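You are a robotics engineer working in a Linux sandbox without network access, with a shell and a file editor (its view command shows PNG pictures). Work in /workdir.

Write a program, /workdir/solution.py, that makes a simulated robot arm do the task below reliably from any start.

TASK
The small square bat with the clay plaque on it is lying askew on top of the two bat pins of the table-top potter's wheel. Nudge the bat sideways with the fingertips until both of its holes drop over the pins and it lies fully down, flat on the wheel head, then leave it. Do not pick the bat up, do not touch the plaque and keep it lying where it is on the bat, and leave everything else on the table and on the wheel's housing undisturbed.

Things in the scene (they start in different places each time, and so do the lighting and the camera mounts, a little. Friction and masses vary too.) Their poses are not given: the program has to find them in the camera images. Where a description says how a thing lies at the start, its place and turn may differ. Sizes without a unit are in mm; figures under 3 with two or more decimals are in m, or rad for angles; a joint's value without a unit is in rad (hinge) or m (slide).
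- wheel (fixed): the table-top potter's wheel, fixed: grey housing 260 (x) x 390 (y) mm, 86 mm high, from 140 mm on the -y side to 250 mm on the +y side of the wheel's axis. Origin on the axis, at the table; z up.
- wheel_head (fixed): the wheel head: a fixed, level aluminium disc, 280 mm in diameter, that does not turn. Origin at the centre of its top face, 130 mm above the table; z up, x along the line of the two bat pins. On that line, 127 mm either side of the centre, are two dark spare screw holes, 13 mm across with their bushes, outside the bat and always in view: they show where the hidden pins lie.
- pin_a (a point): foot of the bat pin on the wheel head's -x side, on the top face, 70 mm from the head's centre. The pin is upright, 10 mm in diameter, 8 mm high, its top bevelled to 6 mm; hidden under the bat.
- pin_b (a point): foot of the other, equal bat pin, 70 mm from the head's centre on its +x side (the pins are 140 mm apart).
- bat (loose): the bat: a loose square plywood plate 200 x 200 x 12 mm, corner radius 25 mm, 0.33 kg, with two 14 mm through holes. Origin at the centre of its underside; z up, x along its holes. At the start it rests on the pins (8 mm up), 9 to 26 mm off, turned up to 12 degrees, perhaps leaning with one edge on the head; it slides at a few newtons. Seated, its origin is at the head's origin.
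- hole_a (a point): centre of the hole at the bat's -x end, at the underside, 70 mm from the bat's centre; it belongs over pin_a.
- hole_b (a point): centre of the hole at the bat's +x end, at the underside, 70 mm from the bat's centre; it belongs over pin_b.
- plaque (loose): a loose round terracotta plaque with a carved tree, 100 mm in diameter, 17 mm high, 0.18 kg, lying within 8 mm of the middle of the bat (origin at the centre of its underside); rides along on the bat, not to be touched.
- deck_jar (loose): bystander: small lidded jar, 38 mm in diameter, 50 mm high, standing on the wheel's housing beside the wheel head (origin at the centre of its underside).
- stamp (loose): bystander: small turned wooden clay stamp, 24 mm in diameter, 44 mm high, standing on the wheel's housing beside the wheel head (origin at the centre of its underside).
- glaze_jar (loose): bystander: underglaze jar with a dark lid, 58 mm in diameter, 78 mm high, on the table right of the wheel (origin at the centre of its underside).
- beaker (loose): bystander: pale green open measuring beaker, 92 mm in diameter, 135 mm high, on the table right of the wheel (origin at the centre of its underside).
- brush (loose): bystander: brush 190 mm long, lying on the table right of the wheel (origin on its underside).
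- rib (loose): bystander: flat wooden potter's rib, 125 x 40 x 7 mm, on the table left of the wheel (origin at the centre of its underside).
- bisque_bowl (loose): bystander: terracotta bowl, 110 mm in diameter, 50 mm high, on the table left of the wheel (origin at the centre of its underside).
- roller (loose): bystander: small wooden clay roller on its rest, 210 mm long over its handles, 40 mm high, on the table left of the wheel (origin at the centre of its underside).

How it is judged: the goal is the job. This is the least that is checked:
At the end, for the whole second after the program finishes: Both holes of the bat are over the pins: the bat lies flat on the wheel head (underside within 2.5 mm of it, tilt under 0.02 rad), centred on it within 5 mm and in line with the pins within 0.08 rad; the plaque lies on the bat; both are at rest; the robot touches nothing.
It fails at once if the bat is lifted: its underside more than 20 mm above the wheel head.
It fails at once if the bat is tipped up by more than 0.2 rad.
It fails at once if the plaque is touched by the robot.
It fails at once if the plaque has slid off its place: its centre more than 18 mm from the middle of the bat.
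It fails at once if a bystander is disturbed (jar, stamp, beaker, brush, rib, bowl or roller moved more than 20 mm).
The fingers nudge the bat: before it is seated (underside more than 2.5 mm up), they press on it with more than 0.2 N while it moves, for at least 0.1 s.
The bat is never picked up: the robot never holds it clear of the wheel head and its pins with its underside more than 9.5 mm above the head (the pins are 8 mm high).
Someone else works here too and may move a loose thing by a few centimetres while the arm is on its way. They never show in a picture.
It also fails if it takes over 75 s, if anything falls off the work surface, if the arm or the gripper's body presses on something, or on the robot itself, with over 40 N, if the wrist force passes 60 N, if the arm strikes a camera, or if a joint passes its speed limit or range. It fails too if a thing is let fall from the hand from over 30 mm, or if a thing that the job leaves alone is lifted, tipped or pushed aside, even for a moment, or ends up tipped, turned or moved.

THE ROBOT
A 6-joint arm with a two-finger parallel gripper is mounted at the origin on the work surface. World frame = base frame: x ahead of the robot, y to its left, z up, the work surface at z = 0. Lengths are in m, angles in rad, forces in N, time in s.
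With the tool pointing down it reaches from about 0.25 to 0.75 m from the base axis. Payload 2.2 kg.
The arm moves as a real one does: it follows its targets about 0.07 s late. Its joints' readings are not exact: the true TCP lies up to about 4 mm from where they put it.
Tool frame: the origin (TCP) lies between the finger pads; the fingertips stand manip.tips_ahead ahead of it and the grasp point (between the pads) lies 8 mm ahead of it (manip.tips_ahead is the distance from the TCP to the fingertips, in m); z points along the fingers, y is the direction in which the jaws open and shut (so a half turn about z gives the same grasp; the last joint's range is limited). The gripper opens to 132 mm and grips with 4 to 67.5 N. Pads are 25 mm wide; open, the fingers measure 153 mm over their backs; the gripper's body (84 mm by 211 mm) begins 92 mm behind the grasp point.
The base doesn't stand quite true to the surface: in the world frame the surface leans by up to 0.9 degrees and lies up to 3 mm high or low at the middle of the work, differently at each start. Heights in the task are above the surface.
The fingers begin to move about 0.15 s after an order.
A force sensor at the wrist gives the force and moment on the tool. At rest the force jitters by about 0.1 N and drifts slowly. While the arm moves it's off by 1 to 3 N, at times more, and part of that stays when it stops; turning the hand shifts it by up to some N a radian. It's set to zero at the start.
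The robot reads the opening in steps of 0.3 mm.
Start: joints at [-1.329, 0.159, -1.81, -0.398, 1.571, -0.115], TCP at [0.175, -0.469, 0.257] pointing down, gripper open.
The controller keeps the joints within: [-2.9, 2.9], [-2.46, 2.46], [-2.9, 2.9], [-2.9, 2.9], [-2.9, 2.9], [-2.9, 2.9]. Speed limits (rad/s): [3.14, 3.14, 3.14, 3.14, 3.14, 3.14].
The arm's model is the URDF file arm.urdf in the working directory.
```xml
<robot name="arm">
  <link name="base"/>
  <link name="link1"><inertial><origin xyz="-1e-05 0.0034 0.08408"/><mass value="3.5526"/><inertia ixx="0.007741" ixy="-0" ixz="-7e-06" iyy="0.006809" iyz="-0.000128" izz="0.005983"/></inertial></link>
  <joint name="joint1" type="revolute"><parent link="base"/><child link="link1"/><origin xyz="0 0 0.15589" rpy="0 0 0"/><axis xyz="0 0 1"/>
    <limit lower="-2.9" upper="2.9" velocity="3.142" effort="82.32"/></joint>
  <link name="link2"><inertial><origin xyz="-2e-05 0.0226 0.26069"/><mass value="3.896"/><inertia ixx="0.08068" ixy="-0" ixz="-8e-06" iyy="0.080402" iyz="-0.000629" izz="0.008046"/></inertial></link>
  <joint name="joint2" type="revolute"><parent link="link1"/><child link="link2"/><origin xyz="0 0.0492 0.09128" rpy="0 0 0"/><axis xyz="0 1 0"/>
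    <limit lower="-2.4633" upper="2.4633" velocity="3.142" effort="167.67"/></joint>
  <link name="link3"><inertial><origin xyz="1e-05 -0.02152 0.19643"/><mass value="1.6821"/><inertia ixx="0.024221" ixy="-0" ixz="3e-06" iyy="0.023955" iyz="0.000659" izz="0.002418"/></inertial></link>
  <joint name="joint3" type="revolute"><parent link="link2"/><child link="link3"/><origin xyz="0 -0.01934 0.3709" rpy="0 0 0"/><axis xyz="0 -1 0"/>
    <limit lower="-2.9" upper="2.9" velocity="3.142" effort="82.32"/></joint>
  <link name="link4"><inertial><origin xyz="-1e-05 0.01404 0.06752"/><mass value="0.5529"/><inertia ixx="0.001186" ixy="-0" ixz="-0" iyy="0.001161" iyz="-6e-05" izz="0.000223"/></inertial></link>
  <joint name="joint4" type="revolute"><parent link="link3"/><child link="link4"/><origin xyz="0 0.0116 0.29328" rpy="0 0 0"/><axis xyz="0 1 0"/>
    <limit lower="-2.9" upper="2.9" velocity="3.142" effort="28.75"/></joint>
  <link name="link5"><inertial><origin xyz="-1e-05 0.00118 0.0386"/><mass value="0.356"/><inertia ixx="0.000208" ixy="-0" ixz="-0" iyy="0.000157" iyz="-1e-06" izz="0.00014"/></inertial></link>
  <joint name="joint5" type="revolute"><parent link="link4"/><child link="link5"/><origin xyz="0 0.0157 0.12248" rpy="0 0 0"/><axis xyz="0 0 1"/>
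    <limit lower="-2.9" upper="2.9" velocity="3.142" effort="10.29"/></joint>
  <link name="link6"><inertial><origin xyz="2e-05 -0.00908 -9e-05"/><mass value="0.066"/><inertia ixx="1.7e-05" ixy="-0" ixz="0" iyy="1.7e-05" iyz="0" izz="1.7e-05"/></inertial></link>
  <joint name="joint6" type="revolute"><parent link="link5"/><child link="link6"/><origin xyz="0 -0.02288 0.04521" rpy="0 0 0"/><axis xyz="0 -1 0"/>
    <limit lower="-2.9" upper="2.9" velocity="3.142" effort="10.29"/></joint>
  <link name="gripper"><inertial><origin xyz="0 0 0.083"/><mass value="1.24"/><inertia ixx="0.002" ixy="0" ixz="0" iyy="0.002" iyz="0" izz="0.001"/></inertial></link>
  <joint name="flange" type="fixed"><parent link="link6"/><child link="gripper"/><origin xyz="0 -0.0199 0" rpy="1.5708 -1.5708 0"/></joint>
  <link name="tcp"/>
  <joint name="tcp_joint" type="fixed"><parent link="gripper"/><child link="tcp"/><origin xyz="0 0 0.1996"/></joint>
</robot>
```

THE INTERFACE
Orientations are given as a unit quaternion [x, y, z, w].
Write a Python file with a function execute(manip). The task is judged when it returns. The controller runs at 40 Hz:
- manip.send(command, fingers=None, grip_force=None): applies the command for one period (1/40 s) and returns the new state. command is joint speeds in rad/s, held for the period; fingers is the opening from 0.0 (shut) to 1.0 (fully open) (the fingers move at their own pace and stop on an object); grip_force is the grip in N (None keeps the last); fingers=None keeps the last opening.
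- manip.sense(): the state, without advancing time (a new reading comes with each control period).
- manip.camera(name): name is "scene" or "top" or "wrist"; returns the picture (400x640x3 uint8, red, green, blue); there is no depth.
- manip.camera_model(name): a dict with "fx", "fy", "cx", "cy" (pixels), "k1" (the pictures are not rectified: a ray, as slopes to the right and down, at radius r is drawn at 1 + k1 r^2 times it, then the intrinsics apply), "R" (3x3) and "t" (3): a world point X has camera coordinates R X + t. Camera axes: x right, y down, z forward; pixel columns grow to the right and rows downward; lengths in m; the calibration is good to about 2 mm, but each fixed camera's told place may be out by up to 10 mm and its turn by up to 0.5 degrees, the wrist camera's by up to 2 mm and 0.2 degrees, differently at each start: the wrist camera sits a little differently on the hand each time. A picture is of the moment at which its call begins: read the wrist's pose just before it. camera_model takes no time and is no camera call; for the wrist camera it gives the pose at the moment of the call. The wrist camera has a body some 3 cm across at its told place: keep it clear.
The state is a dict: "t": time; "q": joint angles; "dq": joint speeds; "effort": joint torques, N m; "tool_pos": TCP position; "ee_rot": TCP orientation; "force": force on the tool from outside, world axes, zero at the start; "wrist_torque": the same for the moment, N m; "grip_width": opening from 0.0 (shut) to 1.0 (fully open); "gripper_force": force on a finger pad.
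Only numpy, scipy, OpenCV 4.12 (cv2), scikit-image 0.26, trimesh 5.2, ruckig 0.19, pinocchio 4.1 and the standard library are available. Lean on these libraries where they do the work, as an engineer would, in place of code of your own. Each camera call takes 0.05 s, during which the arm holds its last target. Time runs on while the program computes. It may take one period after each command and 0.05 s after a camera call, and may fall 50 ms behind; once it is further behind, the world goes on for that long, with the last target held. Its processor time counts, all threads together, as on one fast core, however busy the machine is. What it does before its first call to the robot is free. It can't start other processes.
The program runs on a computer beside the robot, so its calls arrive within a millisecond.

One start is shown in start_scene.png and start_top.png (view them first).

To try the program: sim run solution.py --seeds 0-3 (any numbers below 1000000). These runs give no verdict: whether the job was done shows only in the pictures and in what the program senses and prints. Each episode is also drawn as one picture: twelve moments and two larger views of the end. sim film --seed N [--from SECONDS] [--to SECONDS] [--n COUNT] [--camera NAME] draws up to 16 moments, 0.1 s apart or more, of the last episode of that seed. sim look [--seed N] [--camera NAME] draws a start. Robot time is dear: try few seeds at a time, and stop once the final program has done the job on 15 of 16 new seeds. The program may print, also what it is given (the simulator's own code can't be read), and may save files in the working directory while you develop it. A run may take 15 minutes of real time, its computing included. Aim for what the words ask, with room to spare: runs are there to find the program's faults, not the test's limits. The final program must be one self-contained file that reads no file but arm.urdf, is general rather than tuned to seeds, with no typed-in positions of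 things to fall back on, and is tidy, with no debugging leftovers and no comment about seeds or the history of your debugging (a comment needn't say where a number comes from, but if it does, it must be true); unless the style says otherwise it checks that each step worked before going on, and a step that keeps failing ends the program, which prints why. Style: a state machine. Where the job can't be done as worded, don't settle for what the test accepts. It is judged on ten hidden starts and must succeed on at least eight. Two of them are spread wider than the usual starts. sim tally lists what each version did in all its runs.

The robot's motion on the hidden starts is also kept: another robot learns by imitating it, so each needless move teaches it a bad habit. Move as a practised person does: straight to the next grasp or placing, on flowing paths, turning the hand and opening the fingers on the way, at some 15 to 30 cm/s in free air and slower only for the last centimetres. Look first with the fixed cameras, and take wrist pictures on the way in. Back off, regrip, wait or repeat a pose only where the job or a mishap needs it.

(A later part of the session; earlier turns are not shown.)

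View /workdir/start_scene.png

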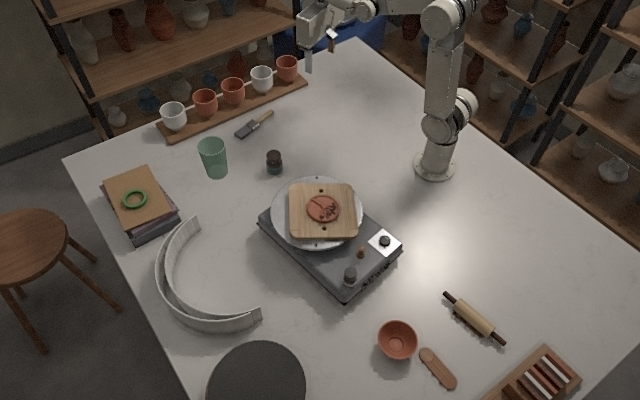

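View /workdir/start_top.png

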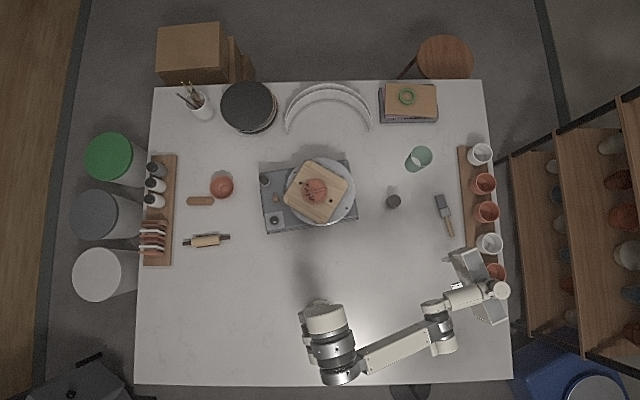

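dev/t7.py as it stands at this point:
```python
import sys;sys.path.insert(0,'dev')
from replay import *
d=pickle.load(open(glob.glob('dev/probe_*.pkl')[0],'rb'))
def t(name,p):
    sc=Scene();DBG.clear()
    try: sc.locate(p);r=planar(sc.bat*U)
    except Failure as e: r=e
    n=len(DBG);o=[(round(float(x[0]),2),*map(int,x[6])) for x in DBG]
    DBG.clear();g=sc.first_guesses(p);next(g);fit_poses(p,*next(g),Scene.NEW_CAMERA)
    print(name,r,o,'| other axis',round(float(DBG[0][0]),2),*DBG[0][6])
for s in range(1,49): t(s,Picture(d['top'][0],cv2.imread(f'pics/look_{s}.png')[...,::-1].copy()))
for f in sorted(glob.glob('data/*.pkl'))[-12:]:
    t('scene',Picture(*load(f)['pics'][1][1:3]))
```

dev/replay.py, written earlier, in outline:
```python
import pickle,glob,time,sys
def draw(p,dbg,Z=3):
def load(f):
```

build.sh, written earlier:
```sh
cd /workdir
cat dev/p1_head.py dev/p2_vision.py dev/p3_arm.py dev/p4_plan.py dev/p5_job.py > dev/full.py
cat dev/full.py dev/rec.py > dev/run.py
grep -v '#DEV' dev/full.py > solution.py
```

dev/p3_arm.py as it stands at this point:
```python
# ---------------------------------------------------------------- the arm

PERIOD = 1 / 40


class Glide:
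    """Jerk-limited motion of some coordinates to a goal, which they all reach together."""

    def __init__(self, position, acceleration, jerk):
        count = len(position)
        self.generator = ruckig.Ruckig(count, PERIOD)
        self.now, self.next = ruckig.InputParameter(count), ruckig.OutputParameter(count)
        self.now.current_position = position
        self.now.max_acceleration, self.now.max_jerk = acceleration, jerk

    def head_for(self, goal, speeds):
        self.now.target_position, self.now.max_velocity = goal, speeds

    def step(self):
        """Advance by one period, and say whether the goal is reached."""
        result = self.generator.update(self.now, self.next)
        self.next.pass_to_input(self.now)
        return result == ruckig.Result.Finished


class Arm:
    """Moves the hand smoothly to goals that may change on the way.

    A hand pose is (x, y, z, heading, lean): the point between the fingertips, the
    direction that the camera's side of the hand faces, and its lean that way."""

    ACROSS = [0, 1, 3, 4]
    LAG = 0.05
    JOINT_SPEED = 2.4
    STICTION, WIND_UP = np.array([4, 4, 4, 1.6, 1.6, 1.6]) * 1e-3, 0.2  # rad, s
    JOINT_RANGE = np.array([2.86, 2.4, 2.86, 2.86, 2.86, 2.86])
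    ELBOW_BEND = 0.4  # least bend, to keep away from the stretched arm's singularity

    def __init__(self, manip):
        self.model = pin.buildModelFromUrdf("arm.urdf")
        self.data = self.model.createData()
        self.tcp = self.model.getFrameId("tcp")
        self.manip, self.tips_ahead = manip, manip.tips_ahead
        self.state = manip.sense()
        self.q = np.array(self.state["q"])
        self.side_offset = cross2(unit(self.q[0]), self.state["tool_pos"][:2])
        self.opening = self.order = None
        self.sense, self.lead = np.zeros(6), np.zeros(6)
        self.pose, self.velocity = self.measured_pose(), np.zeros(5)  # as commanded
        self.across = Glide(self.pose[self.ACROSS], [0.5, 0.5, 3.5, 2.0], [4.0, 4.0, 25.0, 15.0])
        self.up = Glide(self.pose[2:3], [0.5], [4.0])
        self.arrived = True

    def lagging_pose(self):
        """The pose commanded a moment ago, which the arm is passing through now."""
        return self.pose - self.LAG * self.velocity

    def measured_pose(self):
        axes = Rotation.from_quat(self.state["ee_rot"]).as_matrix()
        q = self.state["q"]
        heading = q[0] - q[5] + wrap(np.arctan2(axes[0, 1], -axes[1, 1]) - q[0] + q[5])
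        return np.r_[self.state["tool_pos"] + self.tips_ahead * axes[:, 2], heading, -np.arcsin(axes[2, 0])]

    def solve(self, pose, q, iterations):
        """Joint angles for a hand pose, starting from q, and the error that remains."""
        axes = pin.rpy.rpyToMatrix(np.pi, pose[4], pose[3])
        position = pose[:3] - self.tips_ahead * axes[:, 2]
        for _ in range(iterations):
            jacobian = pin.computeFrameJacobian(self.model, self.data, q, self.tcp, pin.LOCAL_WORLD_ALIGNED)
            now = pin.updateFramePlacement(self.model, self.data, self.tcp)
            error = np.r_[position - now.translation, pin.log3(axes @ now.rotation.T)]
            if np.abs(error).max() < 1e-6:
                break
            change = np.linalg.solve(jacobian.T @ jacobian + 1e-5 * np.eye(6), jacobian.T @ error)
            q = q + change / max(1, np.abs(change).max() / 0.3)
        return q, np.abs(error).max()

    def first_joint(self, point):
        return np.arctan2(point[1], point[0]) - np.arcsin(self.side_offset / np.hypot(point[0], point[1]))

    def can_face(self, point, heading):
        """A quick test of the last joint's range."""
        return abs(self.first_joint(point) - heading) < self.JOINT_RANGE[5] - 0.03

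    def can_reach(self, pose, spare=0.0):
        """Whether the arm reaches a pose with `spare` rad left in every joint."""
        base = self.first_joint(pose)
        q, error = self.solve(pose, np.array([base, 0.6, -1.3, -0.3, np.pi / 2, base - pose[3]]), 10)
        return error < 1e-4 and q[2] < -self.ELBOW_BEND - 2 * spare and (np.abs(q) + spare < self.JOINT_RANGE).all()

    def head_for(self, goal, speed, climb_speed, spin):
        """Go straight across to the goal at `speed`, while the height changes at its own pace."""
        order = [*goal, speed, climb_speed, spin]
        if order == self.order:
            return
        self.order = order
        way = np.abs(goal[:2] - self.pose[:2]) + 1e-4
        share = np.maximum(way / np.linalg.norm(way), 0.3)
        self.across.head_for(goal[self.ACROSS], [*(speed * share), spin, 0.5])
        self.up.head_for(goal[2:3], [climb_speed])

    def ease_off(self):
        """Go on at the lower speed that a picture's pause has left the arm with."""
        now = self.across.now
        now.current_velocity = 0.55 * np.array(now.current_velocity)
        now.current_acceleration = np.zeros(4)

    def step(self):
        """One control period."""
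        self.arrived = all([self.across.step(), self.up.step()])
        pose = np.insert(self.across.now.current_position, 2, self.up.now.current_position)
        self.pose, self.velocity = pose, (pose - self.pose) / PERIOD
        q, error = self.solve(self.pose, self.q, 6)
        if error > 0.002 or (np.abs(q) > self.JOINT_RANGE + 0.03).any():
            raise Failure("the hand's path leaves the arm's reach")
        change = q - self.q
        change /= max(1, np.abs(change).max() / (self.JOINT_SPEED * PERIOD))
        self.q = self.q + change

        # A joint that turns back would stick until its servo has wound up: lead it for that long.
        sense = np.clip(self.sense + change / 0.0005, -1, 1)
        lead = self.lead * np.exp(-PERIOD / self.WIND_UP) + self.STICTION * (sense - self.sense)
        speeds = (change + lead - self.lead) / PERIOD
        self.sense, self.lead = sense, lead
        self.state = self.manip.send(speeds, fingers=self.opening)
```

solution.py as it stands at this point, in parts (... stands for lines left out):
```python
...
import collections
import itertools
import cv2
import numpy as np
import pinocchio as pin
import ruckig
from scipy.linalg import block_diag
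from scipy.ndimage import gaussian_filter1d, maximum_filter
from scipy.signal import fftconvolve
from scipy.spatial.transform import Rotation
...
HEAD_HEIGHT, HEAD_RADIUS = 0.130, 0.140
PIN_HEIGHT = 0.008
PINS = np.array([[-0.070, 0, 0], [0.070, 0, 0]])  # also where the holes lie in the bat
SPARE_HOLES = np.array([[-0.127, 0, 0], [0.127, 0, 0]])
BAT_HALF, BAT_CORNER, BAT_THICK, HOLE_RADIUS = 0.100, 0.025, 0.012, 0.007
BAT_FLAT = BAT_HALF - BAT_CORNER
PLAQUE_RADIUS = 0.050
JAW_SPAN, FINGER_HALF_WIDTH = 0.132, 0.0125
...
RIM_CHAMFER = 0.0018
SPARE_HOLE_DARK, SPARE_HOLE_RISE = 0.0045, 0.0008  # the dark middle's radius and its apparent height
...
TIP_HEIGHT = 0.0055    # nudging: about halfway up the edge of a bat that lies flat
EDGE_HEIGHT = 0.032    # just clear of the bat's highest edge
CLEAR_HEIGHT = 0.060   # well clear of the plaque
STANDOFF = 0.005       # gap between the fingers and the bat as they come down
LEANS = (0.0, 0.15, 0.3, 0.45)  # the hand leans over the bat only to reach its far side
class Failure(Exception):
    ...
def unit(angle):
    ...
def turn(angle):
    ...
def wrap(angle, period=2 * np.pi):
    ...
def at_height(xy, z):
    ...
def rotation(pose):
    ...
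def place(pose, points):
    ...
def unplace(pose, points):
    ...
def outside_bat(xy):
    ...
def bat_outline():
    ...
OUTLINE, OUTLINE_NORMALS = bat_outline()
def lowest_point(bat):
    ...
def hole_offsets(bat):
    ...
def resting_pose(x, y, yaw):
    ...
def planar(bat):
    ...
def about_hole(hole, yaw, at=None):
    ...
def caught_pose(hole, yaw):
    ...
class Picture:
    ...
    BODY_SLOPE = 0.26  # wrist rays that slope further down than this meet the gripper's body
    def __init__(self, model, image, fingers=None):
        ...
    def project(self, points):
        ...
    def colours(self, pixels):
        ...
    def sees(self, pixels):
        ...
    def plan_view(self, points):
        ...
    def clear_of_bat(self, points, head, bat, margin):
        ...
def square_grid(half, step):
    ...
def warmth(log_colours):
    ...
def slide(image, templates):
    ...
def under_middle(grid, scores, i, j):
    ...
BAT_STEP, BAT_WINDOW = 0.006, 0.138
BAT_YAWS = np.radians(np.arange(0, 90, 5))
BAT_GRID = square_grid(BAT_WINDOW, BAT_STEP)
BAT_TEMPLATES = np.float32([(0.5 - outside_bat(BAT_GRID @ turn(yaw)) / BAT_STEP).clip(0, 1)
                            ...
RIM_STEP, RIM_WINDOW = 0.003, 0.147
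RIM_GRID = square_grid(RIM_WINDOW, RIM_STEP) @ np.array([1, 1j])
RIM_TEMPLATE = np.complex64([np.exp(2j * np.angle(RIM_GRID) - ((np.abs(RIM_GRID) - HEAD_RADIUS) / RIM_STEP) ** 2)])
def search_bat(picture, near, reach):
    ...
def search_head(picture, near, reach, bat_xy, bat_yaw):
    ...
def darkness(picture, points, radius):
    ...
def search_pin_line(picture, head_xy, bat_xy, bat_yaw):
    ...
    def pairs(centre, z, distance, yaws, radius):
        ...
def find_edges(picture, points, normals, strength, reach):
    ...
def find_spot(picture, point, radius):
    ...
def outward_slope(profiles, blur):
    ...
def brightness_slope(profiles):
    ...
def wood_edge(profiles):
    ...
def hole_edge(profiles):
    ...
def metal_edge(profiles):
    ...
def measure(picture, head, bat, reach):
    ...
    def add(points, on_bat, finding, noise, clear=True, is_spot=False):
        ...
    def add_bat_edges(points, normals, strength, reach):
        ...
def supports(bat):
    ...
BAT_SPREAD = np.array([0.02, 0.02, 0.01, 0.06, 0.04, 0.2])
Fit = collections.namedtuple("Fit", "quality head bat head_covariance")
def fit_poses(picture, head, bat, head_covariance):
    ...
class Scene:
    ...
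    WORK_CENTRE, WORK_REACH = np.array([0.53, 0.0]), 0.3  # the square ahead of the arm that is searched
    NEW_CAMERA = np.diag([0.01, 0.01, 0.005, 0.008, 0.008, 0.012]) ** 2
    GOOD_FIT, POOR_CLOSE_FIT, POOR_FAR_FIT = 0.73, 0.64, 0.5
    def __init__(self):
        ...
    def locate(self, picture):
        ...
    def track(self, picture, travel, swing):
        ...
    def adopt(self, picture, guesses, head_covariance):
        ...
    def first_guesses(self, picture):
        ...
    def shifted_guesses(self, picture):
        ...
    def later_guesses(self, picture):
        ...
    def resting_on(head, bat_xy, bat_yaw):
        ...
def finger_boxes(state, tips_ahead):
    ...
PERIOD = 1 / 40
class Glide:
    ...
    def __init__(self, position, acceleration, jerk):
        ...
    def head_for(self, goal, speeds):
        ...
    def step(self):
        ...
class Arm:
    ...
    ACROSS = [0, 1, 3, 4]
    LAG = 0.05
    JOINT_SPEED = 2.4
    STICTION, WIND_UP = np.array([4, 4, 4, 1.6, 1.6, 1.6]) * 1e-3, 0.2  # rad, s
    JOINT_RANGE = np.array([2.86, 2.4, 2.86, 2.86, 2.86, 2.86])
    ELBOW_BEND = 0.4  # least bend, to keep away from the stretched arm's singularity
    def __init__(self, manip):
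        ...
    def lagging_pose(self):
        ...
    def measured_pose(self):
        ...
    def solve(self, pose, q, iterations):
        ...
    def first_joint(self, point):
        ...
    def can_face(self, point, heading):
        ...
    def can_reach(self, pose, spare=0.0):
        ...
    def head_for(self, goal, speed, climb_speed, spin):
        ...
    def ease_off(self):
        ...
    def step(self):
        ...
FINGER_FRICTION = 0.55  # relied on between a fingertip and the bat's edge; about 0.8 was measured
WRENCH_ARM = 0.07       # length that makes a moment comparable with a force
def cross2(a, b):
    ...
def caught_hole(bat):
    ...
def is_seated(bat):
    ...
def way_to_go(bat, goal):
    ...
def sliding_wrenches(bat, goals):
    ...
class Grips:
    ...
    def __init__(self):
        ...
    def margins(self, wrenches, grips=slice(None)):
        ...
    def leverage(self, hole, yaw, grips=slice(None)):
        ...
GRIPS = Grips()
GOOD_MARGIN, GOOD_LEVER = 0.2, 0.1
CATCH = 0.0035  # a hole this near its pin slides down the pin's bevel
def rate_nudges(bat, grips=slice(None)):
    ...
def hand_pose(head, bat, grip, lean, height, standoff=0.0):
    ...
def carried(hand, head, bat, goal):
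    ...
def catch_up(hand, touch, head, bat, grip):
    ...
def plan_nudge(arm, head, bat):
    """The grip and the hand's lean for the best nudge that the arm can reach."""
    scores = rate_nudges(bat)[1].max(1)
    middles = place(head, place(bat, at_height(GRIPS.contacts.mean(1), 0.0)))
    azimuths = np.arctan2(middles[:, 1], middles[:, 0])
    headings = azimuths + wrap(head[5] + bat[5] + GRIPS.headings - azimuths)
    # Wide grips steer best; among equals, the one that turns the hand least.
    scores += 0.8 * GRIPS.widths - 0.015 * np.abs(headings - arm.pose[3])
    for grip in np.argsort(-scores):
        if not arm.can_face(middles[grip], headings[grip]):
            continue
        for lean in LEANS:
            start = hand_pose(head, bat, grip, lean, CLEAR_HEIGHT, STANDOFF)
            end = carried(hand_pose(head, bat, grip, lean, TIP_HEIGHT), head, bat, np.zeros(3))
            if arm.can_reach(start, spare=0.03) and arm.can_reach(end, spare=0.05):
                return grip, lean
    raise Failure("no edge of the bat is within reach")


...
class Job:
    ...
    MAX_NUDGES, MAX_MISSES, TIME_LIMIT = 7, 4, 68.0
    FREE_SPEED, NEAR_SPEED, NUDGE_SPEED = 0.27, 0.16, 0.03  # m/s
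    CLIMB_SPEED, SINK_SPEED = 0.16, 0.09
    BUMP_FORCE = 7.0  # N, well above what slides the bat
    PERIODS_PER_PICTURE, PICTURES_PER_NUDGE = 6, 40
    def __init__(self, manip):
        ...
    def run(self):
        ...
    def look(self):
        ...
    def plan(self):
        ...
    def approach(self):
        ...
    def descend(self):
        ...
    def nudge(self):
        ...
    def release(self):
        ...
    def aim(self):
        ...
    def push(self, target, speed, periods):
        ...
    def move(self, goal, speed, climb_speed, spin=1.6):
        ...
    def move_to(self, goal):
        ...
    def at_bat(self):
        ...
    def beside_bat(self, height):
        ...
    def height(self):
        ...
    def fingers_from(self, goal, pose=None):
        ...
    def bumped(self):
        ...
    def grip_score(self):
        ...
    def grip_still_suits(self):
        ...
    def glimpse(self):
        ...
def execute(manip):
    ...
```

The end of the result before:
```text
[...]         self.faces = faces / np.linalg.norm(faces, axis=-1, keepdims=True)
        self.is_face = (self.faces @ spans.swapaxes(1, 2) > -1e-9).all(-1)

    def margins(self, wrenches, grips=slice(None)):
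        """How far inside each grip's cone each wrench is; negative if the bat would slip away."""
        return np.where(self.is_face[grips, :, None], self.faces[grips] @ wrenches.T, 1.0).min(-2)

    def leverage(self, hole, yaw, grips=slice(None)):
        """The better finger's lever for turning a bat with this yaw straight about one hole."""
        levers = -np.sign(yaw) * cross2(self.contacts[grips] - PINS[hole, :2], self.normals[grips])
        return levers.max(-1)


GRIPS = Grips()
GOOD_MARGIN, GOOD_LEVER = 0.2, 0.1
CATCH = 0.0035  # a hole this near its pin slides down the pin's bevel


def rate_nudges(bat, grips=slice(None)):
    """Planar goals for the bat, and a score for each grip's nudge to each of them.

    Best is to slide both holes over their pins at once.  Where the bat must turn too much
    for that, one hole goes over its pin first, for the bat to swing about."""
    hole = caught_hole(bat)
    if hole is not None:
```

```bash
cd /workdir && python - <<'E'
p='dev/p3_arm.py';s=open(p).read()
s=s.replace('''        self.now.target_position, self.now.max_velocity = goal, speeds
''','''        self.now.target_position, self.now.max_velocity = goal, speeds
        self.now.synchronization = ruckig.Synchronization.Time
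''')
s=s.replace('''        result = self.generator.update(self.now, self.next)
        self.next.pass''','''        try:
            result = self.generator.update(self.now, self.next)
        except ruckig.RuckigError:  # no common duration was found: let each coordinate take its own
            self.now.synchronization = ruckig.Synchronization.No
            result = self.generator.update(self.now, self.next)
        self.next.pass''')
open(p,'w').write(s)
E
sh dev/build.sh; for i in 1 2 3 4 5 6; do OMP_NUM_THREADS=1 python dev/kin.py $i > /tmp/k$i.txt 2>&1 & done; wait; tail -n 20 /tmp/k?.txt
```

```text
==> /tmp/k1.txt <==
multi 2 [ 728.0  182.4 -143.1] [-13.5  18.2 -13.0] 11.8
multi 2 [ 664.1 -114.5 -136.3] [-14.8  18.2   7.2] 6.0
[[ 4.57  0.55  1.84 -1.81  0.00  1.00  4.07]
 [ 4.71  0.56  1.85 -1.81  0.00  1.00  4.25]
 [ 5.80  0.86  2.20 -1.58  0.00  1.00  4.79]
 [ 6.60  1.17  2.69 -0.80  0.15  1.00  5.09]
 [ 6.96  1.41  2.82 -0.52  0.38  1.00  6.57]
 [11.83  1.70  2.84 -0.47  0.45  2.00 53.21]]

==> /tmp/k2.txt <==
multi 2 [ 494.5 -128.3   32.2] [ 12.7 -21.4  13.5] 11.1
[[ 4.35  0.55  1.86 -1.81  0.00  1.00  3.97]
 [ 4.78  0.56  1.87 -1.81  0.00  1.00  4.08]
 [ 5.81  0.92  2.23 -1.56  0.00  1.00  4.78]
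 [ 6.58  1.22  2.75 -0.76  0.01  1.00  5.01]
 [ 7.14  1.40  2.82 -0.52  0.30  1.00  6.92]
 [11.10  1.74  2.83 -0.44  0.45  2.00  7.64]]

==> /tmp/k3.txt <==
multi 2 [660.8 117.4 -64.3] [  5.6  -8.3 -13.4] 9.1
[[ 4.47  0.55  1.83 -1.81  0.00  1.00  3.98]
 [ 4.61  0.57  1.85 -1.81  0.00  1.00  4.02]
 [ 5.83  0.88  2.23 -1.59  0.00  1.00  4.79]
 [ 6.60  1.20  2.75 -0.70  0.15  1.00  5.19]
 [ 7.45  1.34  2.82 -0.54  0.30  1.00  6.14]
 [ 9.10  1.58  2.82 -0.45  0.45  2.00  6.92]]

==> /tmp/k4.txt <==
multi 2 [ 601.6 -122.8  168.5] [  4.5 -12.6  13.2] 9.5
multi 2 [685.0 -90.8  -3.8] [  2.6  14.4  13.1] 12.1
[[ 4.65  0.56  1.85 -1.81  0.00  1.00  4.01]
 [ 4.72  0.56  1.86 -1.81  0.00  1.00  4.06]
 [ 5.85  0.86  2.17 -1.68  0.00  1.00  4.78]
 [ 6.63  1.21  2.67 -0.81  0.00  1.00  4.98]
 [ 7.15  1.47  2.82 -0.49  0.30  1.00  6.10]
 [12.10  1.81  2.83 -0.42  0.45  2.00  6.73]]

==> /tmp/k5.txt <==
multi 2 [ 675.2 -137.1  -32.6] [ 22.0  12.4   9.2] 10.7
multi 2 [448.8 174.1 -46.4] [  3.0   8.5 -12.3] 11.3
multi 2 [ 626.6    7.1  113.4] [ -8.1 -21.2 -13.5] 11.7
multi 2 [ 658.9  199.3 -146.0] [-22.1  15.7 -10.6] 12.7
multi 3 [ 728.4   65.5  130.6] [ -2.6 -26.5  13.3] 11.8
multi 2 [ 561.9   89.6   58.4] [  1.6   9.7 -13.3] 9.8
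[[ 4.45  0.55  1.86 -1.81  0.00  1.00  4.02]
 [ 4.54  0.57  1.88 -1.81  0.00  1.00  4.06]
 [ 5.79  0.92  2.24 -1.66  0.00  1.00  4.78]
 [ 6.60  1.23  2.75 -0.82  0.00  1.00  5.00]
 [11.48  1.72  2.81 -0.53  0.30  2.00  7.03]
 [12.65  1.79  2.82 -0.48  0.45  3.00 54.90]]

==> /tmp/k6.txt <==
multi 2 [508.4  77.3 -13.4] [ 12.9  15.5  13.1] 11.1
FAIL the hand's path leaves the arm's reach [ 704.1  147.5  130.0    0.0    0.0   50.8] [-0.2  9.6 12.1] 0.3 [ 0.2  1.2 -0.1  0.4  1.6  0.5] 5  0.4  8.0 -0.5  0.0  5.3]
 6.55 s  plan
 6.55 s  approach

multi 2 [ 704.1  147.5   50.8] [-0.2  9.6 12.1] 7.7
multi 2 [ 719.2   71.8 -168.3] [-21.1  -8.9  10.8] 7.0
FAIL the hand's path leaves the arm's reach [726.0 -29.2 130.0   0.0   0.0 -78.7] [-5.0 26.4 13.6] 0.15 [-0.1  1.2 -0.1  0.1  1.3 -1.8] 0  7.3  7.5 -4.3  0.0  3.9]
 6.63 s  plan
 6.63 s  approach

multi 2 [726.0 -29.2 -78.7] [-5.0 26.4 13.6] 7.4
multi 2 [ 685.0  177.2 -164.3] [-13.1 -16.2  -8.2] 7.0
multi 2 [ 528.7 -135.3 -165.8] [ -2.9 -13.2 -14.0] 10.2
[[ 4.20  0.57  1.85 -1.81  0.00  1.00  3.96]
 [ 4.66  0.58  1.86 -1.81  0.00  1.00  3.99]
 [ 5.80  0.89  2.23 -1.61  0.00  1.00  4.79]
 [ 6.73  1.24  2.74 -0.71  0.15  1.00  5.13]
 [ 7.69  1.77  2.82 -0.43  0.30  2.00  8.62]
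 [11.05  2.40  2.83 -0.07  0.45  2.00 52.62]]
```

```bash
cd /workdir && sim run dev/run.py --seeds 5000,5001,5004 2>&1 | tail -n 120
```

```bash
cd /workdir && OMP_NUM_THREADS=1 python dev/t7.py 2>&1 | tail -n 55
```

```text
seed 5000: ran (7.52 s)
  peaks (forces smoothed over 0.04 s; joint_speed as a share of its limit): {'wrist_N': 3.01, 'joint_speed': 0.24}
  printed:
     0.00 s  look
     0.10 s  plan
     0.10 s  approach
     2.25 s  descend
     3.45 s  nudge
        [-12.7  -7.1   7.6   3.7  -0.  -11.4] None [ 0.6 -1.1 -0.9] 0 0.2 left 25.2 slip 1.4 dz 1.1 
        [-12.6  -7.    7.6   3.7  -0.  -11.3] None [-0.4 -0.4 -0.5] 0 0.2 left 25.0 slip 1.7 dz 1.4 
        [-11.4  -7.2   7.6   3.7  -0.  -10. ] None [-0.3 -1.4 -0.6] 0 0.2 left 23.0 slip 2.1 dz 1.3 
        [-8.8 -6.2  7.6  3.8 -0.  -8.3] None [-0.8 -1.6 -0.5] 0 0.2 left 18.8 slip 2.1 dz 1.0 
        [-6.4 -4.4  7.5  4.  -0.1 -6.6] None [ 0.1 -1.6 -0.1] 0 0.2 left 14.2 slip 2.2 dz 0.7 
        [-4.4 -2.9  7.6  4.1 -0.  -4.8] None [ 0.4 -1.2 -0.1] 0 0.17 left 9.9 slip 2.3 dz 0.6 
        [-1.9 -2.1  6.4  2.9 -1.  -3. ] None [ 0.5 -3.2  0.7] 6 0.16 left 6.1 slip 2.4 dz 1.4 
     5.20 s  release
        [-0.3  1.4  0.1 -0.1  0.1 -0.6]
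        [-0.2  1.5  0.1 -0.   0.  -0.6]
    the bat is seated on both pins
    data/r_1799220134_464.pkl
seed 5001: ran (8.2 s)
  peaks (forces smoothed over 0.04 s; joint_speed as a share of its limit): {'wrist_N': 3.12, 'joint_speed': 0.4}
  printed:
     0.00 s  look
     0.10 s  plan
     0.10 s  approach
     2.70 s  descend
     3.92 s  nudge
        [-10.3 -12.    7.1   4.   -0.   -1.2] None [-0.1 -0.   0.1] 1 0.17 left 16.5 slip 2.9 dz -0.9 
        [-10.2 -12.    7.1   4.   -0.   -1.2] None [ 0.8 -1.7 -0.5] 1 0.17 left 16.4 slip 0.5 dz 1.0 
        [ -8.  -11.1   7.1   3.9  -0.   -2.1] None [ 0.9 -1.3 -0.3] 2 0.14 left 14.2 slip 2.7 dz 1.1 
        [-4.8 -8.3  7.3  4.  -0.  -2.2] None [ 1.8 -0.9 -0.8] 4 0.11 left 8.2 slip 3.5 dz 1.4 
        [-1.9 -4.5  6.8  3.5 -0.6 -2. ] None [ 0.6 -0.4 -0.2] 4 0.11 left 3.6 slip 3.6 dz 1.2 
        [-0.6 -3.1  4.6 -0.1 -2.8 -3.3] 0 [ 0.4 -0.8 -0.2] 0 -0.04 left 7.1 slip 6.9 dz 1.1 [0. 0. 0.]
        [-0.4 -2.8  4.5 -0.1 -2.8 -3.2] 0 [ 1.5 -0.9  0.8] 0 -0.04 left 6.7 slip 7.5 dz 1.2 [0. 0. 0.]
        [ 0.1 -2.   4.4 -0.2 -2.7 -2.8] 0 [ 1.6 -1.3  1. ] 0 -0.04 left 5.4 slip 8.6 dz 1.1 [0. 0. 0.]
     5.88 s  release
        [ 0.   1.3 -0.   0.  -0.1 -1. ]
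        [ 0.   1.3 -0.1  0.1 -0.2 -0.8]
    the bat is seated on both pins
    data/r_1799220137_1108.pkl
seed 5004: ran (8.37 s)
  peaks (forces smoothed over 0.04 s; joint_speed as a share of its limit): {'wrist_N': 3.31, 'joint_speed': 0.34}
  printed:
     0.00 s  look
     0.10 s  plan
     0.10 s  approach
     2.52 s  descend
     3.73 s  nudge
        [-9.5  2.5  7.9 -4.4  0.  -9.5] None [-1.1  0.2 -0.4] 0 0.13 left 16.4 slip 3.5 dz -0.3 
        [-9.5  2.5  7.9 -4.4  0.  -9.5] None [-1.5  0.4 -0.3] 0 0.13 left 16.4 slip 1.2 dz 1.0 
        [-7.4  2.8  7.8 -4.5  0.  -8.6] None [-0.5  0.5 -0.2] 6 0.12 left 11.3 slip 1.3 dz 1.0 
        [-5.7  2.9  7.7 -4.5  0.  -6.9] None [-0.  -0.1 -0.8] 6 0.1 left 9.4 slip 1.4 dz 1.2 
        [-4.3  2.3  7.8 -4.5  0.1 -5. ] None [-0.5 -0.9 -0.6] 9 0.1 left 5.9 slip 1.5 dz 1.3 
        [-1.5  3.9  5.2 -1.5  2.2 -2.6] 1 [-1.6  0.8  0.2] 0 0.06 left 7.1 slip 3.0 dz 1.0 [-0.8  0.  -0.1]
        [-1.4  4.   4.6 -0.3  2.9 -2.5] 1 [-1.4 -1.5 -0.2] 0 0.06 left 7.1 slip 2.3 dz 1.0 [-0.3  0.  -0.1]
        [-1.4  4.   4.6 -0.3  2.8 -2.5] 1 [-1.4 -0.1 -0.3] 0 0.06 left 7.1 slip 3.7 dz 1.0 [-0.1 -0.2  0.1]
        [-1.   3.5  4.6 -0.3  2.9 -2.2] 1 [-1.2 -0.5 -0.6] 0 0.06 left 6.2 slip 6.3 dz 1.1 [-0.3 -0.4  0.3]
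        [-0.3  2.5  4.1 -0.4  2.6 -1.3] 1 [-1.3 -0.5 -0.1] 0 0.06 left 4.1 slip 8.2 dz 0.9 [-0.5 -0.6  0.4]
     6.08 s  release
        [ 0.5 -0.1 -0.2 -0.3  0.1  0.3]
        [ 0.6 -0.   0.3 -0.4  0.2  0.3]
    the bat is seated on both pins
    data/r_1799220135_2087.pkl
seed 5000 drawn, picture: /workdir/pics/film_43_5000.png
seed 5001 drawn, picture: /workdir/pics/film_43_5001.png
seed 5004 drawn, picture: /workdir/pics/film_43_5004.png
3 run
```

```text
6 [-14.9  14.8   8.4] [(0.91, 8, 8)] | other axis 0.0 0 6
7 [16.3 -1.9 -4.9] [(0.98, 8, 8)] | other axis 0.75 4 6
8 [-9.9  2.6 -5.9] [(0.98, 8, 8)] | other axis 0.0 0 6
9 [13.2 17.8 -3.9] [(0.96, 8, 8)] | other axis 0.0 0 6
10 [-15.2  -8.7   2.7] [(0.97, 6, 8)] | other axis 0.0 0 6
11 [-17.4 -14.0   0.4] [(0.99, 8, 8)] | other axis 0.0 0 6
12 [-18.5 -16.4   7.2] [(0.91, 8, 8)] | other axis 0.02 1 8
13 [ 11.7   2.4 -10.2] [(0.97, 8, 8)] | other axis 0.03 1 8
14 [-13.8 -17.6   8.2] [(0.95, 8, 8)] | other axis 0.0 0 6
15 [  9.3  12.1   4.3] [(0.87, 8, 8)] | other axis 0.0 0 6
16 [ 15.6 -16.2   2.8] [(0.87, 8, 8)] | other axis 0.0 0 6
17 [ 12.9 -13.1   5.2] [(0.96, 8, 8)] | other axis 0.0 0 6
18 [-11.8 -14.3  -1.2] [(0.98, 8, 8)] | other axis 0.0 0 6
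19 [16.3 -0.6 -5.5] [(0.89, 8, 8)] | other axis 0.0 0 6
20 [-17.5  -7.1   4.0] [(0.94, 8, 8)] | other axis 0.0 0 8
21 [ 9.8 -0.0 -9.4] [(0.95, 8, 8)] | other axis 0.1 2 8
22 [-15.8   1.0  -3.6] [(0.96, 8, 8)] | other axis 0.0 0 6
23 [-15.2 -11.2  -1.8] [(0.94, 8, 8)] | other axis 0.0 0 6
24 [  9.1 -10.3  10.1] [(0.91, 8, 8)] | other axis 0.0 0 8
25 [-15.3  13.1  -3.7] [(0.85, 8, 8)] | other axis 0.0 0 6
26 [-11.4 -17.8  -7.2] [(0.96, 8, 8)] | other axis 0.0 0 6
27 [ 13.0  10.4   7.2] [(0.96, 8, 8)] | other axis 0.0 0 8
28 [-9.0  8.8  2.2] [(0.93, 8, 8)] | other axis 0.1 2 8
29 [-13.7  -4.0   3.3] [(0.99, 8, 8)] | other axis 0.0 0 8
30 [-18.8   5.4   9.1] [(0.87, 7, 8)] | other axis 0.21 3 8
31 [17.0 -0.3  1.2] [(0.99, 8, 8)] | other axis 0.03 1 8
32 [-11.0  -0.6 -10.3] [(0.81, 8, 8)] | other axis 0.02 1 8
33 [ 13.0  17.9   3.6] [(0.91, 8, 8)] | other axis 0.0 0 6
34 [16.9 14.8 -7.8] [(0.93, 8, 8)] | other axis 0.0 0 8
35 [  9.4 -13.5  -2.0] [(0.93, 8, 8)] | other axis 0.0 0 6
36 [-9.6 14.8  5.0] [(0.88, 8, 8)] | other axis 0.0 0 6
37 [-14.0   2.2 -10.2] [(0.91, 8, 8)] | other axis 0.1 2 8
38 [-18.1  -7.1   3.6] [(0.95, 8, 8)] | other axis 0.0 0 6
39 [-13.7  -7.6  -9.0] [(0.94, 8, 8)] | other axis 0.0 0 6
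40 [ 13.1   3.4   7.6] [(0.98, 8, 8)] | other axis 0.03 1 8
41 [ 8.3 -2.3 10.1] [(0.94, 8, 8)] | other axis 0.0 0 8
42 [-12.8   2.9   8.7] [(0.91, 8, 8)] | other axis 0.0 0 8
43 [-14.9  -5.1  -2.0] [(0.87, 8, 8)] | other axis 0.04 1 6
44 [ 13.0   6.9   7.9] [(0.88, 8, 8)] | other axis 0.39 4 8
45 [ 14.2  10.4   0.0] [(0.96, 8, 8)] | other axis 0.0 0 6
46 [ 14.3 -12.9   6.8] [(0.96, 8, 8)] | other axis 0.0 0 6
47 [ 17.0 -11.1 -10.1] [(0.97, 6, 6)] | other axis 0.03 1 8
48 [-12.5  15.1   3.5] [(0.95, 8, 8)] | other axis 0.0 0 6
scene [  9.5   1.2 -10.5] [(0.81, 8, 8)] | other axis 0.0 0 6
scene [ 9.3 -1.5 10.4] [(0.91, 8, 8)] | other axis 0.04 1 6
scene [ 14.0 -17.2   2.7] [(0.73, 8, 8), (0.0, 0, 6), (0.39, 6, 8), (0.0, 0, 6), (0.52, 4, 6), (0.07, 2, 8)] | other axis 0.0 0 6
scene [ 13.6 -10.0  -9.0] [(0.86, 8, 8)] | other axis 0.0 0 8
scene [ 11.4   4.4   7.9] [(0.92, 6, 8)] | other axis 0.11 2 8
scene [-14.5  -4.6  -1.7] [(0.87, 8, 8)] | other axis 0.0 0 6
scene [-7.9  4.3 -9.7] [(0.75, 8, 8)] | other axis 0.02 1 8
scene [-13.2  -8.1 -11.6] [(0.94, 6, 6)] | other axis 0.0 0 6
scene [-11.5 -11.2  -0.1] [(0.84, 8, 8)] | other axis 0.0 0 6
scene [-13.2  -8.1 -11.6] [(0.94, 6, 6)] | other axis 0.0 0 6
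scene [-7.9  4.3 -9.7] [(0.75, 8, 8)] | other axis 0.02 1 8
scene [-11.5 -11.2  -0.1] [(0.84, 8, 8)] | other axis 0.0 0 6
```

```bash
cd /workdir && cat dev/t7.py | head -30; cat dev/rec.py
```

View /workdir/pics/film_43_5001.png

```text
import sys;sys.path.insert(0,'dev')
from replay import *
d=pickle.load(open(glob.glob('dev/probe_*.pkl')[0],'rb'))
def t(name,p):
    sc=Scene();DBG.clear()
    try: sc.locate(p);r=planar(sc.bat*U)
    except Failure as e: r=e
    n=len(DBG);o=[(round(float(x[0]),2),*map(int,x[6])) for x in DBG]
    DBG.clear();g=sc.first_guesses(p);next(g);fit_poses(p,*next(g),Scene.NEW_CAMERA)
    print(name,r,o,'| other axis',round(float(DBG[0][0]),2),*DBG[0][6])
for s in range(1,49): t(s,Picture(d['top'][0],cv2.imread(f'pics/look_{s}.png')[...,::-1].copy()))
for f in sorted(glob.glob('data/*.pkl'))[-12:]:
    t('scene',Picture(*load(f)['pics'][1][1:3]))

# ---- development wrapper
import pickle as _pk, time as _tm
class _Rec:
    def __init__(s,m): s.m=m; s.log=[]; s.pics=[]; s.tips_ahead=m.tips_ahead
    def sense(s): return s.m.sense()
    def camera_model(s,n): return s.m.camera_model(n)
    def camera(s,n):
        st=s.m.sense(); cm=s.m.camera_model(n); im=s.m.camera(n); s.pics.append((n,cm,im,st)); return im
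    def send(s,c,**k):
        st=s.m.send(c,**k); s.log.append((np.array(c),st)); return st
_execute=execute
_LOG=[]
def _wrapfit():
    f=Scene.adopt
    def adopt(self,*a):
        DBG.clear()
        try: f(self,*a)
        finally:
            q=[round(x[0],2) for x in DBG]
            if len(q)!=1 or q[0]<.75: print('      pic',len(_R.pics)-1,'quality',*q)
    Scene.adopt=adopt
def execute(manip):
    global _R
    _R=_Rec(manip); _wrapfit()
    try: _execute(_R)
    finally:
        top=manip.camera_model('top')
        name='data/r_%d_%d.pkl'%(_tm.time(),abs(top['t'][0])*1e5); print(name)
        _pk.dump(dict(log=_R.log,pics=_R.pics,fits=_LOG),open(name,'wb'))
```

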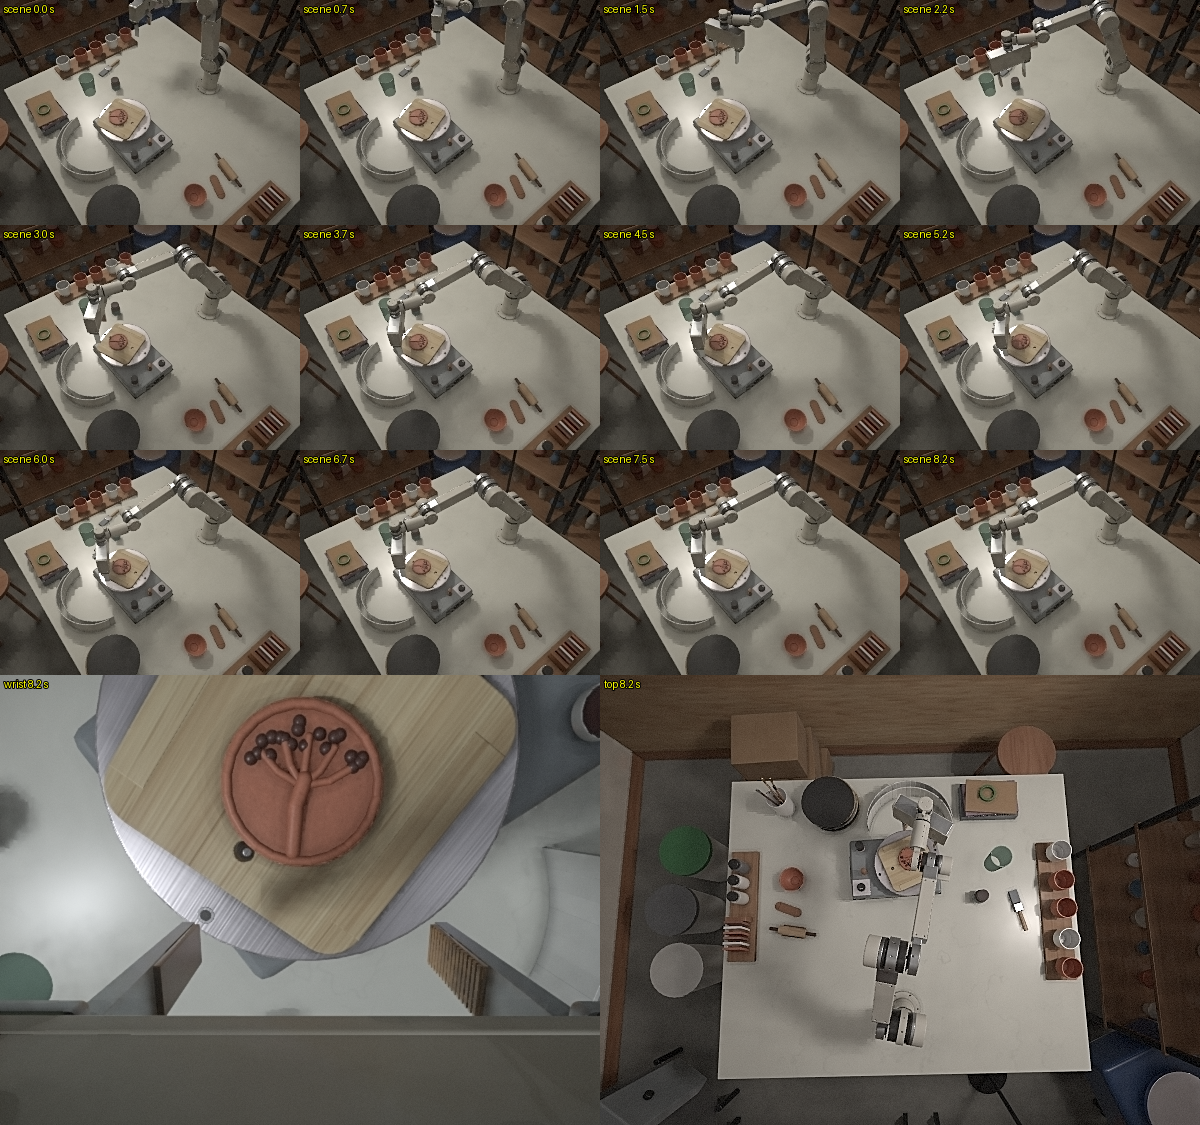

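```bash
cd /workdir && cat > dev/t8.py <<'E'
import sys;sys.path.insert(0,'dev')
from replay import *
d=pickle.load(open(glob.glob('dev/probe_*.pkl')[0],'rb'))
H=[]
for s in range(1,49):
    sc=Scene();sc.locate(Picture(d['top'][0],cv2.imread(f'pics/look_{s}.png')[...,::-1].copy()));H.append(sc.head*U)
print(np.percentile(H,[0,5,50,95,100],axis=0))
E
OMP_NUM_THREADS=1 python dev/t8.py; awk 'length>120' solution.py; grep -n -i 'dbg\|debug\|seed' solution.py; python -m pyflakes solution.py 2>&1 | head
```

```text
[[ 460.3 -149.1  108.4   -0.2   -0.2   -4.9]
 [ 502.8 -107.5  111.9   -0.1   -0.1    8.2]
 [ 571.0  -22.8  121.7    0.0    0.1   92.9]
 [ 662.4  140.8  132.3    0.2    0.3  176.4]
 [ 676.9  175.6  136.2    0.2    0.4  185.0]]
```

```bash
cd /workdir && python - <<'E'
p='dev/p4_plan.py';s=open(p).read()
s=s.replace('''            if arm.can_reach(start, spare=0.03) and arm.can_reach(end, spare=0.05):
''','''            way = np.linspace(arm.pose, start, 5)[1:-1]
            if arm.can_reach(start, spare=0.03) and arm.can_reach(end, spare=0.05) and all(map(arm.can_reach, way)):
''')
open(p,'w').write(s)
E
sh dev/build.sh; for i in 1 5 6 7 8 9 10 11; do OMP_NUM_THREADS=1 python dev/kin.py $i > /tmp/k$i.txt 2>&1 & done; wait; for i in 1 5 6 7 8 9 10 11; do echo == $i; cat /tmp/k$i.txt; done; awk 'length>120' solution.py
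```

```text
== 1
multi 2 [ 728.0  182.4 -143.1] [-13.5  18.2 -13.0] 11.8
multi 2 [ 664.1 -114.5 -136.3] [-14.8  18.2   7.2] 6.0
[[ 4.57  0.55  1.84 -1.81  0.00  1.00  4.07]
 [ 4.71  0.56  1.85 -1.81  0.00  1.00  4.25]
 [ 5.80  0.86  2.20 -1.58  0.00  1.00  4.79]
 [ 6.60  1.17  2.69 -0.80  0.15  1.00  5.09]
 [ 6.96  1.41  2.82 -0.52  0.38  1.00  6.57]
 [11.83  1.70  2.84 -0.47  0.45  2.00 53.21]]
== 5
multi 2 [ 675.2 -137.1  -32.6] [ 22.0  12.4   9.2] 10.7
multi 2 [448.8 174.1 -46.4] [  3.0   8.5 -12.3] 11.3
multi 2 [ 626.6    7.1  113.4] [ -8.1 -21.2 -13.5] 11.7
multi 2 [ 658.9  199.3 -146.0] [-22.1  15.7 -10.6] 12.7
multi 3 [ 728.4   65.5  130.6] [ -2.6 -26.5  13.3] 11.8
multi 2 [ 561.9   89.6   58.4] [  1.6   9.7 -13.3] 9.8
[[ 4.45  0.55  1.86 -1.81  0.00  1.00  4.02]
 [ 4.54  0.57  1.88 -1.81  0.00  1.00  4.06]
 [ 5.79  0.92  2.24 -1.66  0.00  1.00  4.78]
 [ 6.60  1.23  2.75 -0.82  0.00  1.00  5.00]
 [11.48  1.72  2.81 -0.53  0.30  2.00  7.03]
 [12.65  1.79  2.82 -0.48  0.45  3.00 54.90]]
== 6
multi 2 [508.4  77.3 -13.4] [ 12.9  15.5  13.1] 11.1
multi 2 [ 704.1  147.5   50.8] [-0.2  9.6 12.1] 11.0
multi 2 [ 719.2   71.8 -168.3] [-21.1  -8.9  10.8] 7.0
FAIL the bat is still not seated after 7 tries [726.0 -29.2 130.0   0.0   0.0 -78.7] [-5.0 26.4 13.6] 0.15 [-0.1  1.1 -0.4 -0.1  1.5 -2.8] 0.0  3.1]
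    [-2.8  6.3  7.5 -4.3  0.0  3.1]
19.60 s  plan

multi 8 [726.0 -29.2 -78.7] [-5.0 26.4 13.6] 19.6
multi 2 [ 685.0  177.2 -164.3] [-13.1 -16.2  -8.2] 7.0
multi 2 [ 528.7 -135.3 -165.8] [ -2.9 -13.2 -14.0] 10.2
[[ 4.20  0.57  1.85 -1.81  0.00  1.00  3.96]
 [ 4.66  0.58  1.86 -1.81  0.00  1.00  3.99]
 [ 5.80  0.89  2.23 -1.61  0.00  1.00  4.79]
 [ 6.73  1.24  2.74 -0.72  0.01  1.00  5.13]
 [10.63  1.62  2.82 -0.44  0.30  2.00  8.62]
 [19.60  1.78  2.83 -0.42  0.45  8.00 52.62]]
== 7
multi 2 [719.2 -63.4  27.0] [ 13.9   4.8   8.7] 6.4
[[ 4.50  0.55  1.83 -1.81  0.00  1.00  3.95]
 [ 4.64  0.58  1.84 -1.81  0.00  1.00  4.05]
 [ 5.81  0.90  2.24 -1.59  0.00  1.00  4.79]
 [ 6.55  1.21  2.76 -0.77  0.15  1.00  5.14]
 [ 7.09  1.43  2.82 -0.61  0.30  1.00  6.66]
 [ 7.43  1.53  2.84 -0.52  0.45  2.00 47.70]]
== 8
[[ 4.52  0.56  1.84 -1.81  0.00  1.00  3.98]
 [ 4.60  0.57  1.86 -1.81  0.00  1.00  4.01]
 [ 5.88  0.87  2.19 -1.63  0.00  1.00  4.79]
 [ 6.53  1.19  2.73 -0.96  0.00  1.00  4.98]
 [ 7.21  1.33  2.82 -0.51  0.30  1.00  6.53]
 [ 7.43  1.36  2.83 -0.37  0.45  1.00  7.11]]
== 9
multi 2 [ 511.6 -192.1  -43.6] [ 17.5   9.1   9.2] 10.4
multi 2 [ 545.3   41.3  133.9] [  1.9  11.1 -13.5] 9.8
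multi 2 [713.2 -14.7   5.1] [-1.2 11.9 13.9] 10.4
[[ 4.17  0.56  1.85 -1.81  0.00  1.00  3.94]
 [ 4.56  0.56  1.85 -1.81  0.00  1.00  3.99]
 [ 5.83  0.90  2.19 -1.54  0.00  1.00  4.78]
 [ 6.58  1.21  2.75 -0.79  0.00  1.00  5.00]
 [ 8.56  1.55  2.82 -0.49  0.30  1.51  6.04]
 [10.38  1.87  2.84 -0.33  0.45  2.00  8.93]]
== 10
[[ 4.25  0.55  1.84 -1.81  0.00  1.00  3.95]
 [ 4.54  0.56  1.87 -1.81  0.00  1.00  3.99]
 [ 5.88  0.85  2.17 -1.61  0.00  1.00  4.79]
 [ 6.60  1.22  2.76 -0.85  0.00  1.00  4.99]
 [ 7.25  1.47  2.83 -0.52  0.30  1.00  6.88]
 [ 7.73  1.74  2.84 -0.47  0.45  1.00  8.09]]
== 11
multi 2 [ 649.2 -121.7 -150.6] [-13.0 -22.5 -13.2] 10.4
multi 2 [ 655.4 -185.8  -48.3] [ 11.6  25.4 -10.0] 6.3
multi 2 [ 670.6  101.3   82.9] [  1.2 -19.3  -4.4] 6.4
[[ 4.60  0.56  1.83 -1.81  0.00  1.00  3.99]
 [ 4.69  0.57  1.85 -1.81  0.00  1.00  4.04]
 [ 5.80  0.86  2.19 -1.61  0.00  1.00  4.79]
 [ 6.55  1.22  2.76 -0.81  0.01  1.00  5.03]
 [ 7.00  1.44  2.82 -0.50  0.30  1.51  7.21]
 [10.38  1.52  2.83 -0.16  0.45  2.00 54.77]]
```

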